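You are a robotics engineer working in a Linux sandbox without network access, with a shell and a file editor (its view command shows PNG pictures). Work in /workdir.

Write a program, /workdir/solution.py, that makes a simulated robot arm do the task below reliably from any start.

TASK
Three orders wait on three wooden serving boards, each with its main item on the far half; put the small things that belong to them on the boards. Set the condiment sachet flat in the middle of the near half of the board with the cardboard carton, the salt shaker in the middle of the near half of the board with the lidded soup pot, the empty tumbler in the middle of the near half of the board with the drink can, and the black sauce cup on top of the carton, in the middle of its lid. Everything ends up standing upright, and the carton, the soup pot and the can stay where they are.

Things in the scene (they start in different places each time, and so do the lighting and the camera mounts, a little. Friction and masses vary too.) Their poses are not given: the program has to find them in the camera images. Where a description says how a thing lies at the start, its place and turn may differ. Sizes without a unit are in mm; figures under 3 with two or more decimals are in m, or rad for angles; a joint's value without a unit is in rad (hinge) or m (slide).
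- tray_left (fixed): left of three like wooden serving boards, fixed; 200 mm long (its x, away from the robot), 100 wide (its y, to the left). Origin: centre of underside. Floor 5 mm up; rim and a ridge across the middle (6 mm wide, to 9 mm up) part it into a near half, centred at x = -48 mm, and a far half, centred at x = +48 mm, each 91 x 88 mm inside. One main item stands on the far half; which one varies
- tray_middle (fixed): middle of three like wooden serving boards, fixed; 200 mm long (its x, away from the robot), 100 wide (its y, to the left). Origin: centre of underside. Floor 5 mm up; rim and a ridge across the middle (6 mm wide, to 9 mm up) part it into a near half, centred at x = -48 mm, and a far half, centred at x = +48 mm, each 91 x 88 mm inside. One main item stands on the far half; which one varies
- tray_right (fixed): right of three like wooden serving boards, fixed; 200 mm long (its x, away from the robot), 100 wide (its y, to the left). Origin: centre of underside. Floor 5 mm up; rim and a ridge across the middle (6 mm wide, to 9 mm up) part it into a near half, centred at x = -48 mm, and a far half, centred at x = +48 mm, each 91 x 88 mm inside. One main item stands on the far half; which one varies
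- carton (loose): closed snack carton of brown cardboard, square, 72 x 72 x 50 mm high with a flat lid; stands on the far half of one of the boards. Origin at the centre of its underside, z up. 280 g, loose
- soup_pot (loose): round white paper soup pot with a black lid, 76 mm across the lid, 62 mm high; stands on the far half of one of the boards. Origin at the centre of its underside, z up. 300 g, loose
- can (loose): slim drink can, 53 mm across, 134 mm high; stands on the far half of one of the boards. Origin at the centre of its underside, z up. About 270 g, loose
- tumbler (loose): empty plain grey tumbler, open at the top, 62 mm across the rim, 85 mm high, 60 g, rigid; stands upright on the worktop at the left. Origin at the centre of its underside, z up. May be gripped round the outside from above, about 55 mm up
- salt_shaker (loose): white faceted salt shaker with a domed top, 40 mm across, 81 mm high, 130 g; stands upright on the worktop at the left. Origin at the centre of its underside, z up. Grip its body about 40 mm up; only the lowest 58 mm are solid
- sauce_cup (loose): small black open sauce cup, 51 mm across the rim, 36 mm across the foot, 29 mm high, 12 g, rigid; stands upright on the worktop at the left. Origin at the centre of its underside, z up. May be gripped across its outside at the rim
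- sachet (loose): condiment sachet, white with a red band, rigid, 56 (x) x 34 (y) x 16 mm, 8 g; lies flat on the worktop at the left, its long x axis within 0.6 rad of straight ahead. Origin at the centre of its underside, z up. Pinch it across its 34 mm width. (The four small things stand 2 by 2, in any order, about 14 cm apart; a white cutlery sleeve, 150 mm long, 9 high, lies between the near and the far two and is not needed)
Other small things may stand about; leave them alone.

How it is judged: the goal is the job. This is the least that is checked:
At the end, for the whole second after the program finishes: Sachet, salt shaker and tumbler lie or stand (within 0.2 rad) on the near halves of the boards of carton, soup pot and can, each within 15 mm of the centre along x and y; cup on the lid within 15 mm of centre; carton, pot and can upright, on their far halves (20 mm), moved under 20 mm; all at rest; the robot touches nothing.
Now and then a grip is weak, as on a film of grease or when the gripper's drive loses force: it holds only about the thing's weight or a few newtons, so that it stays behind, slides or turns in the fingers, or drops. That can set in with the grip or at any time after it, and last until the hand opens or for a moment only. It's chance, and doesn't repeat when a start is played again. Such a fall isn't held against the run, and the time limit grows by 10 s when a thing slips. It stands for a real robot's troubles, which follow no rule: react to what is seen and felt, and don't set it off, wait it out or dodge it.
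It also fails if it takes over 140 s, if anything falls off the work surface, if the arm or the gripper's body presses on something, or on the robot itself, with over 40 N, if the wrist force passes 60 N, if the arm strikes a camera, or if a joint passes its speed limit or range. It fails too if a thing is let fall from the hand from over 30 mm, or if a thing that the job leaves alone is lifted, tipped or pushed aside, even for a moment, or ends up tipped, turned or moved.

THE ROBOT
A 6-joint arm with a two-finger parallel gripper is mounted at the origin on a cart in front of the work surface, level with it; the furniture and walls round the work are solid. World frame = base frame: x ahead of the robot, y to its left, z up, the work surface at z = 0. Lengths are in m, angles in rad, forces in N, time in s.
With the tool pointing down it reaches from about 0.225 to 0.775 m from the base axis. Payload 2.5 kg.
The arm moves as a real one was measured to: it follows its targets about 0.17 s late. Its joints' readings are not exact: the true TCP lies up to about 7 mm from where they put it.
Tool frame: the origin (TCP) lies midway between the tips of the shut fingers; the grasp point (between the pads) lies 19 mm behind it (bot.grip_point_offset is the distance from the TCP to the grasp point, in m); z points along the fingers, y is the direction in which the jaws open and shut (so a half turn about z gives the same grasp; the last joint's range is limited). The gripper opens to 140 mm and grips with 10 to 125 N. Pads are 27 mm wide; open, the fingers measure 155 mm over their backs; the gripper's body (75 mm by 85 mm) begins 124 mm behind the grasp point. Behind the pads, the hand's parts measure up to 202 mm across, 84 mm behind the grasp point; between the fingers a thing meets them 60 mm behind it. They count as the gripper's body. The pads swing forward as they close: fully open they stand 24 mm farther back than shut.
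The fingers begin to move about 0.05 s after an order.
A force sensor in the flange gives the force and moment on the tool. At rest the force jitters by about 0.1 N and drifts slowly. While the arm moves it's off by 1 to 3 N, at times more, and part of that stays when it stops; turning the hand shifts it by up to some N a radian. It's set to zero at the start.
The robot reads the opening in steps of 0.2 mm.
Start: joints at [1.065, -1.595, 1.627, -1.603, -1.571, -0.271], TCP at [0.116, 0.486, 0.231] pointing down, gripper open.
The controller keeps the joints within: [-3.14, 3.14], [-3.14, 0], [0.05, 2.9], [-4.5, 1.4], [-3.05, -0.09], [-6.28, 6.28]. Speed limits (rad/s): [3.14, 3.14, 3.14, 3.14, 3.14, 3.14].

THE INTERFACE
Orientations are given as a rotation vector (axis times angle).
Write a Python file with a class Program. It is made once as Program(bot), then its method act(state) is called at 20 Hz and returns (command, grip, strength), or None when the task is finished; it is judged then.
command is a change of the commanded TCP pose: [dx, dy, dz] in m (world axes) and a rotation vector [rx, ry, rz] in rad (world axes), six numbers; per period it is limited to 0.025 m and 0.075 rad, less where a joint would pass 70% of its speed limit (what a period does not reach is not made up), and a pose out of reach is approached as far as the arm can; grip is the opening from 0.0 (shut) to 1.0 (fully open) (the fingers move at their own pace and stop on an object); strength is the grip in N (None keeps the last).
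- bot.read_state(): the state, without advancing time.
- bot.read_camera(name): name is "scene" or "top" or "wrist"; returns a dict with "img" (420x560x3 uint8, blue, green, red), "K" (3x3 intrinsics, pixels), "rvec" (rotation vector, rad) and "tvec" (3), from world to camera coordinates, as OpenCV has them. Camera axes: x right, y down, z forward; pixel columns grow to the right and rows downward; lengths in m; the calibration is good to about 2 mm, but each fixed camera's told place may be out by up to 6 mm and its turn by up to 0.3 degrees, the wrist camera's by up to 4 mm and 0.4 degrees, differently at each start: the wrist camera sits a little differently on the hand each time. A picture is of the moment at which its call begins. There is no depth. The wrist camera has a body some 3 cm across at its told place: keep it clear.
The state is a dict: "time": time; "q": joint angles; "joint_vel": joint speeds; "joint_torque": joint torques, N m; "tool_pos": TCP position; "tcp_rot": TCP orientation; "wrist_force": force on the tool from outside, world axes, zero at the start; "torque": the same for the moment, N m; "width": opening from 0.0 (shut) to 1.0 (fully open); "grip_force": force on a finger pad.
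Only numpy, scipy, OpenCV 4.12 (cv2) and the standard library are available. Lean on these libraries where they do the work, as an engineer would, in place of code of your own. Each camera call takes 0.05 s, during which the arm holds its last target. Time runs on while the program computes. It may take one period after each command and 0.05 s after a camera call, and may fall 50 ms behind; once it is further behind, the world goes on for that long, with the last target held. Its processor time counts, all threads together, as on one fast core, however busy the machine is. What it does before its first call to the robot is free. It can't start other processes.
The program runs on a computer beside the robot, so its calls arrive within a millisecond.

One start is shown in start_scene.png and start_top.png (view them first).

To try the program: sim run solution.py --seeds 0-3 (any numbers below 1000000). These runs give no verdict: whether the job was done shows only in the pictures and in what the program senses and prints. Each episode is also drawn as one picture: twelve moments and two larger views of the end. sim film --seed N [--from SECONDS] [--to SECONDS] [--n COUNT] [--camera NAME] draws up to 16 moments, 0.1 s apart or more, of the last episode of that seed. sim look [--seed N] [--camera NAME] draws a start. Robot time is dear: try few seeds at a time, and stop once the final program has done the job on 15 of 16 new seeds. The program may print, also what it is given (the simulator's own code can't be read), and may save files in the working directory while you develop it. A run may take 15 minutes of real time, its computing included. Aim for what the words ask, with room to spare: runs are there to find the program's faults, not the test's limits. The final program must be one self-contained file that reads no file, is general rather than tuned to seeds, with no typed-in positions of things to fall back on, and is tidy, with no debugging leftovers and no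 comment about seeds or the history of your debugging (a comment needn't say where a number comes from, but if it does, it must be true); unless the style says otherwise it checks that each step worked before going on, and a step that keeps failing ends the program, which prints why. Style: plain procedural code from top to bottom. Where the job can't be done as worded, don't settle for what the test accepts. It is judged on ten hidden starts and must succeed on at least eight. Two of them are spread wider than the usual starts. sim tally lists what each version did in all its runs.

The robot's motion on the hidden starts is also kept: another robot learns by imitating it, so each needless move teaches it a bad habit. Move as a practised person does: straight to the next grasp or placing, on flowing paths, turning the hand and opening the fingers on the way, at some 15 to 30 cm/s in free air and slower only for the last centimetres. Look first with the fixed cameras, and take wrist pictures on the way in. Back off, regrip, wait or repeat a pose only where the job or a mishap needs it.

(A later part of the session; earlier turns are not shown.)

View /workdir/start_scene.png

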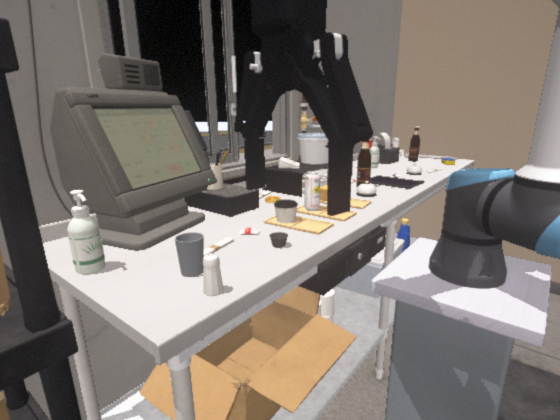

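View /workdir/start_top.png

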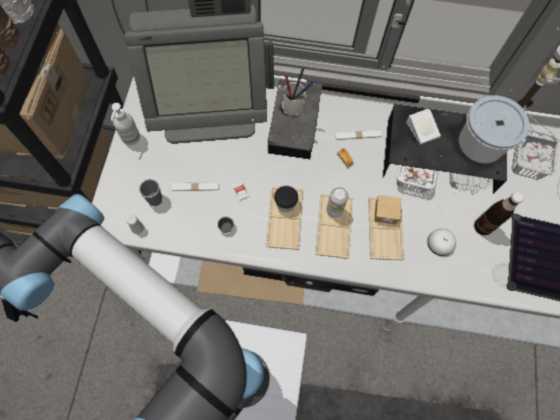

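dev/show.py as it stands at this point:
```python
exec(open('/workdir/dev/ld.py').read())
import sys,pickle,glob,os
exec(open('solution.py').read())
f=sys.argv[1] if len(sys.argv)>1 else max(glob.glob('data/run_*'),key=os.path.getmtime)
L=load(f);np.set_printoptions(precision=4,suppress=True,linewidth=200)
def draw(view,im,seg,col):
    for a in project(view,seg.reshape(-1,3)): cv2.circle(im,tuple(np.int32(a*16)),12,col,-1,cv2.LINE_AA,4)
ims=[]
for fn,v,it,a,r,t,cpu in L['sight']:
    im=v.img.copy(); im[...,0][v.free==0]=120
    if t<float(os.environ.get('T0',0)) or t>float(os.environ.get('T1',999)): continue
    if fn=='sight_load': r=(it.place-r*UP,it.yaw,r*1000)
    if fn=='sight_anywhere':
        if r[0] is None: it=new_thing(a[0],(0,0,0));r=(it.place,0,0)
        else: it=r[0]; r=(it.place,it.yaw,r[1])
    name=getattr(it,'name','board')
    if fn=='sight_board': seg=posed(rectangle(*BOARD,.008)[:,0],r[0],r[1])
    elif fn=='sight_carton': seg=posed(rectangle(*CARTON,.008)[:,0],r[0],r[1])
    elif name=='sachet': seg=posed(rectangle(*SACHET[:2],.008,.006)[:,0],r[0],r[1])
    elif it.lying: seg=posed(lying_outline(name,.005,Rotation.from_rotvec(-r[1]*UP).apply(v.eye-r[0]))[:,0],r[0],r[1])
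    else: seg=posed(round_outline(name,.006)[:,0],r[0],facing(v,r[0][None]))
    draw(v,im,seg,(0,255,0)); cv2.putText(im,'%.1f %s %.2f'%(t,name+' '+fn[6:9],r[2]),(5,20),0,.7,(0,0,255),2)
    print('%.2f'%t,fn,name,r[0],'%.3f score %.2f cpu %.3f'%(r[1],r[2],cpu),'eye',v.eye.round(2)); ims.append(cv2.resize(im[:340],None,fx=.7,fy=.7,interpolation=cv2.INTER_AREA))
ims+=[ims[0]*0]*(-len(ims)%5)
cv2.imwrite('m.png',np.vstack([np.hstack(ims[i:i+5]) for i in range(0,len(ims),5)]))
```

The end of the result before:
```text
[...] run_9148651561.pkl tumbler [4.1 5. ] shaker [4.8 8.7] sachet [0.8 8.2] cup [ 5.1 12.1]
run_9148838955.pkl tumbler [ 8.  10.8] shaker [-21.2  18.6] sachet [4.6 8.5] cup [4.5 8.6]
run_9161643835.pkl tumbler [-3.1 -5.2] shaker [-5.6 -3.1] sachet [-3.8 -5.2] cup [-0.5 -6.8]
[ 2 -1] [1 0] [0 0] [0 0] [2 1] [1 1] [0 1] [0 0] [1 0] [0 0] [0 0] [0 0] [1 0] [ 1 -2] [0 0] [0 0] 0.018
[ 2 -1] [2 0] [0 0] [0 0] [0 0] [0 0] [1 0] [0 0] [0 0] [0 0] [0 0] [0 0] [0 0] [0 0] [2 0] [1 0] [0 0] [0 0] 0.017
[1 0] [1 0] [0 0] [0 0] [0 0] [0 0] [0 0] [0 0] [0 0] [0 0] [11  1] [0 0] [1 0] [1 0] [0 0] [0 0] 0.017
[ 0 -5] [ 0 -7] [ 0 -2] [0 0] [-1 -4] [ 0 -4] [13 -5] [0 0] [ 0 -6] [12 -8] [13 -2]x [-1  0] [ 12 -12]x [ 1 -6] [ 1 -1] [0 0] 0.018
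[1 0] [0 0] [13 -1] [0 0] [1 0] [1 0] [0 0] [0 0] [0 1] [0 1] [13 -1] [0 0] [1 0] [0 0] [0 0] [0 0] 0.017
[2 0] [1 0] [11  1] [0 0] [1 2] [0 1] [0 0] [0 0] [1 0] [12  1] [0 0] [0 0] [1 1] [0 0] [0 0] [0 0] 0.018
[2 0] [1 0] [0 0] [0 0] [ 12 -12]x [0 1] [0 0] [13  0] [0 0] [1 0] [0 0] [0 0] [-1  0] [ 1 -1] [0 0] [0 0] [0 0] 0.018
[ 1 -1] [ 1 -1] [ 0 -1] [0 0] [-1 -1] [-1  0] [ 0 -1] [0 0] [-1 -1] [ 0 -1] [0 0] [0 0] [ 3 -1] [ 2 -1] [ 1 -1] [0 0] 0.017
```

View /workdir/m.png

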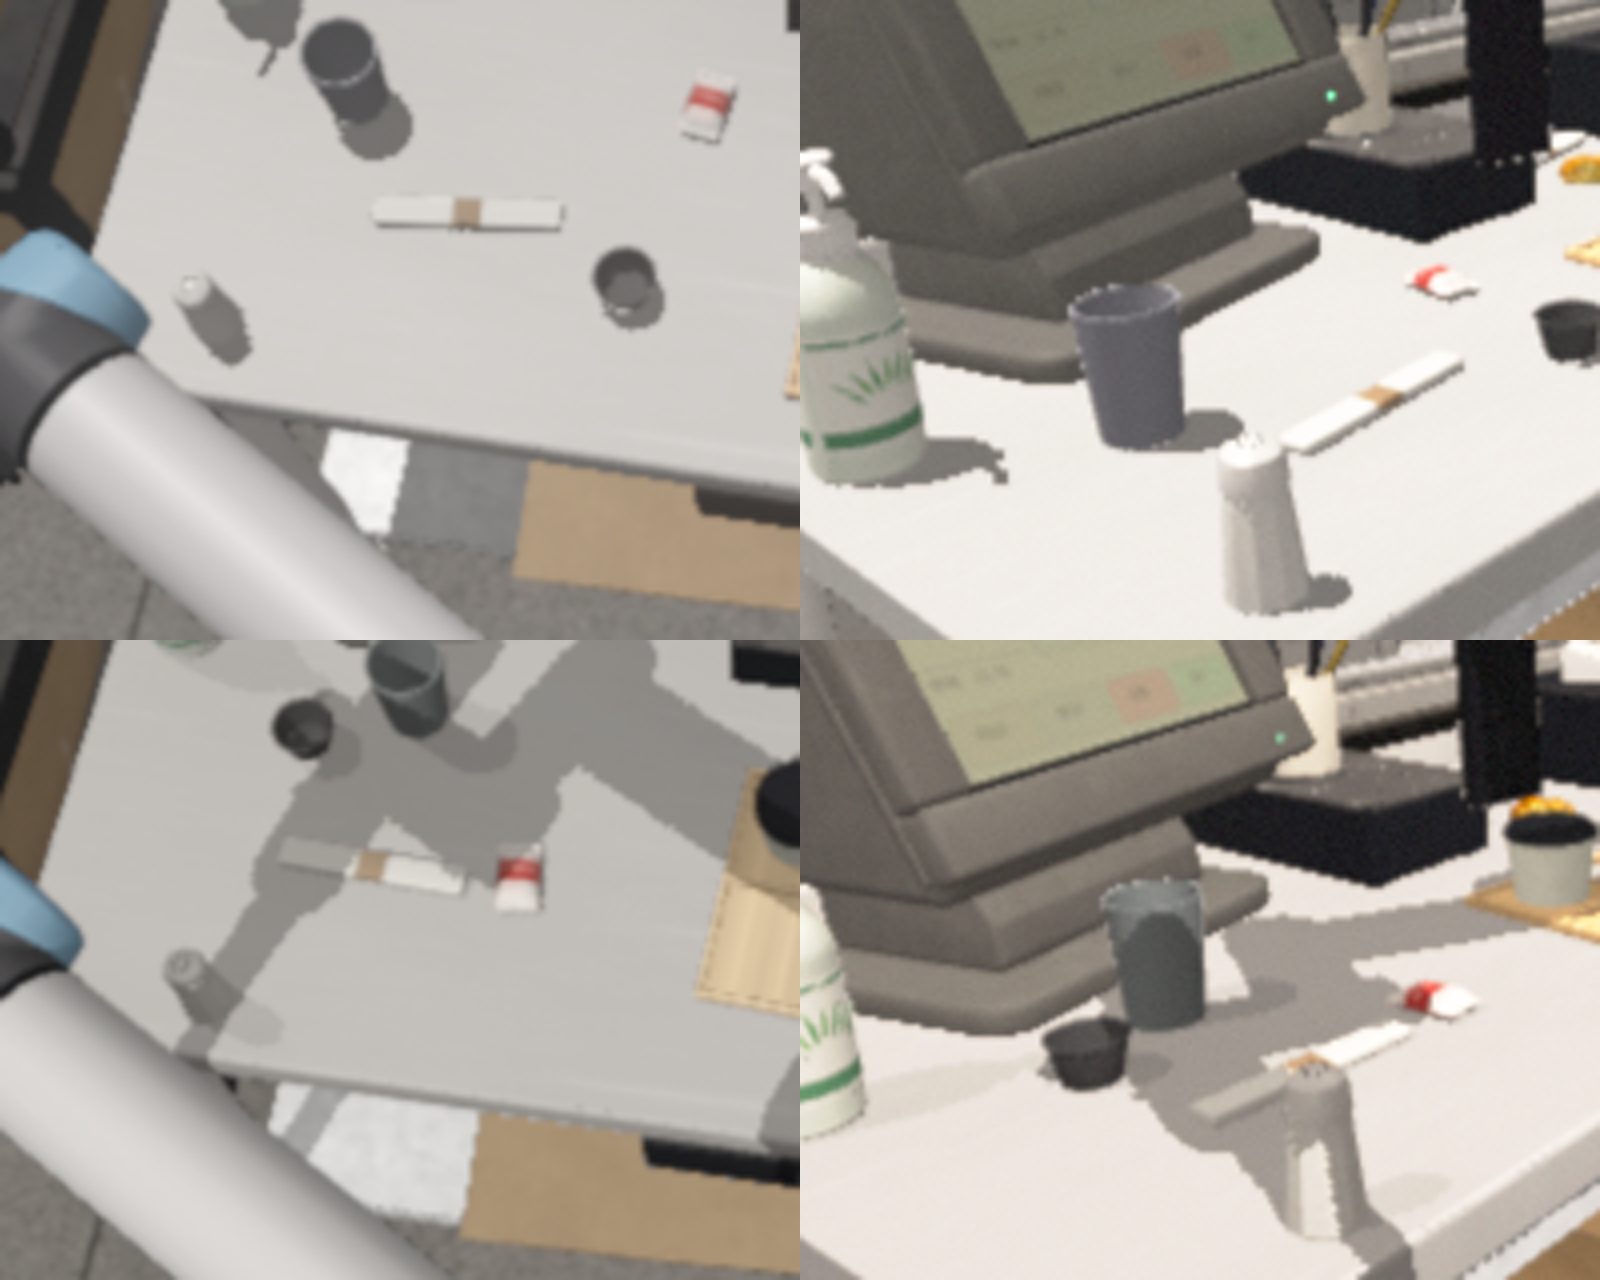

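```bash
cd /workdir; T1=16 python3 dev/show.py data/run_9090869484.pkl; python3 - <<'E'
exec(open('/workdir/dev/ld.py').read())
import cv2
L=load('data/run_9090869484.pkl');V=[s[1].img for s in L['sight'] if s[0]=='sight_board']
m=cv2.imread('m.png');cv2.imwrite('m.png',np.vstack([m,np.hstack([cv2.resize(v[20:240,200:480],(980,770),interpolation=0) for v in (V[1],V[3])])]))
E
```

View /workdir/m.png

```text
2.17 sight_thing tumbler [0.518  0.4744 0.    ] 0.000 score 0.46 cpu 0.016 eye [0.42 0.5  0.39]
2.42 sight_thing tumbler [0.518  0.4749 0.    ] 0.000 score 0.64 cpu 0.010 eye [0.49 0.49 0.38]
2.73 sight_thing tumbler [0.519  0.4749 0.    ] 0.000 score 0.68 cpu 0.007 eye [0.56 0.49 0.35]
3.73 sight_thing tumbler [0.5167 0.4744 0.    ] 0.000 score 0.50 cpu 0.008 eye [0.59 0.49 0.26]
4.12 sight_load tumbler [0.5165 0.4742 0.0172] 0.000 score 0.00 cpu 0.004 eye [0.59 0.49 0.28]
5.28 sight_load tumbler [0.4392 0.2268 0.0538] -0.128 score 0.00 cpu 0.004 eye [0.51 0.24 0.31]
5.83 sight_load tumbler [0.4137 0.0812 0.0528] -0.242 score 0.00 cpu 0.004 eye [0.49 0.08 0.31]
6.42 sight_load tumbler [ 0.4055 -0.0798  0.0517] -0.329 score 0.00 cpu 0.004 eye [ 0.48 -0.09  0.31]
6.42 sight_board board [ 0.4576 -0.2704  0.    ] -0.164 score 0.61 cpu 0.012 eye [ 0.48 -0.09  0.31]
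6.67 sight_load tumbler [ 0.4066 -0.1512  0.0499] -0.339 score 0.00 cpu 0.004 eye [ 0.48 -0.16  0.31]
6.67 sight_board board [ 0.458  -0.2724  0.    ] -0.156 score 0.59 cpu 0.008 eye [ 0.48 -0.16  0.31]
6.92 sight_load tumbler [ 0.4088 -0.2229  0.0427] -0.340 score 0.00 cpu 0.004 eye [ 0.48 -0.23  0.3 ]
6.92 sight_board board [ 0.4583 -0.2676  0.    ] -0.146 score 0.61 cpu 0.008 eye [ 0.48 -0.23  0.3 ]
8.72 sight_board board [ 0.458  -0.2656  0.    ] -0.150 score 0.71 cpu 0.008 eye [ 0.49 -0.27  0.32]
8.72 sight_thing tumbler [ 0.4116 -0.2601  0.005 ] -0.146 score 0.66 cpu 0.008 eye [ 0.49 -0.27  0.32]
9.78 sight_thing shaker [0.5093 0.1548 0.    ] 0.000 score 0.45 cpu 0.012 eye [ 0.54 -0.03  0.35]
10.03 sight_thing shaker [0.5093 0.1544 0.    ] 0.000 score 0.42 cpu 0.012 eye [0.56 0.04 0.35]
10.32 sight_thing shaker [0.5093 0.1539 0.    ] 0.000 score 0.44 cpu 0.008 eye [0.58 0.12 0.34]
11.47 sight_thing shaker [0.5084 0.1543 0.    ] 0.000 score 0.42 cpu 0.012 eye [0.58 0.15 0.24]
11.88 sight_load shaker [0.5079 0.154  0.0191] -0.000 score -1.00 cpu 0.004 eye [0.58 0.15 0.26]
12.47 sight_load shaker [0.4365 0.073  0.0535] -0.015 score 0.00 cpu 0.008 eye [0.51 0.07 0.3 ]
12.47 sight_board board [ 0.4701 -0.1104  0.    ] -0.127 score 0.65 cpu 0.016 eye [0.51 0.07 0.3 ]
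12.78 sight_load shaker [ 0.4149 -0.0068  0.0523] -0.029 score 0.00 cpu 0.004 eye [ 0.49 -0.01  0.3 ]
12.78 sight_board board [ 0.4713 -0.1108  0.    ] -0.119 score 0.59 cpu 0.008 eye [ 0.49 -0.01  0.3 ]
13.03 sight_load shaker [ 0.4184 -0.0723  0.0467] -0.034 score 0.00 cpu 0.004 eye [ 0.49 -0.08  0.29]
13.03 sight_board board [ 0.4713 -0.1105  0.    ] -0.119 score 0.64 cpu 0.004 eye [ 0.49 -0.08  0.29]
14.88 sight_board board [ 0.4713 -0.1068  0.    ] -0.116 score 0.69 cpu 0.008 eye [ 0.5  -0.11  0.32]
14.88 sight_thing shaker [ 0.4241 -0.1048  0.005 ] -0.119 score 0.63 cpu 0.008 eye [ 0.5  -0.11  0.32]
15.72 sight_thing sachet [0.4052 0.2638 0.    ] 0.374 score 0.47 cpu 0.016 eye [0.49 0.1  0.31]
```

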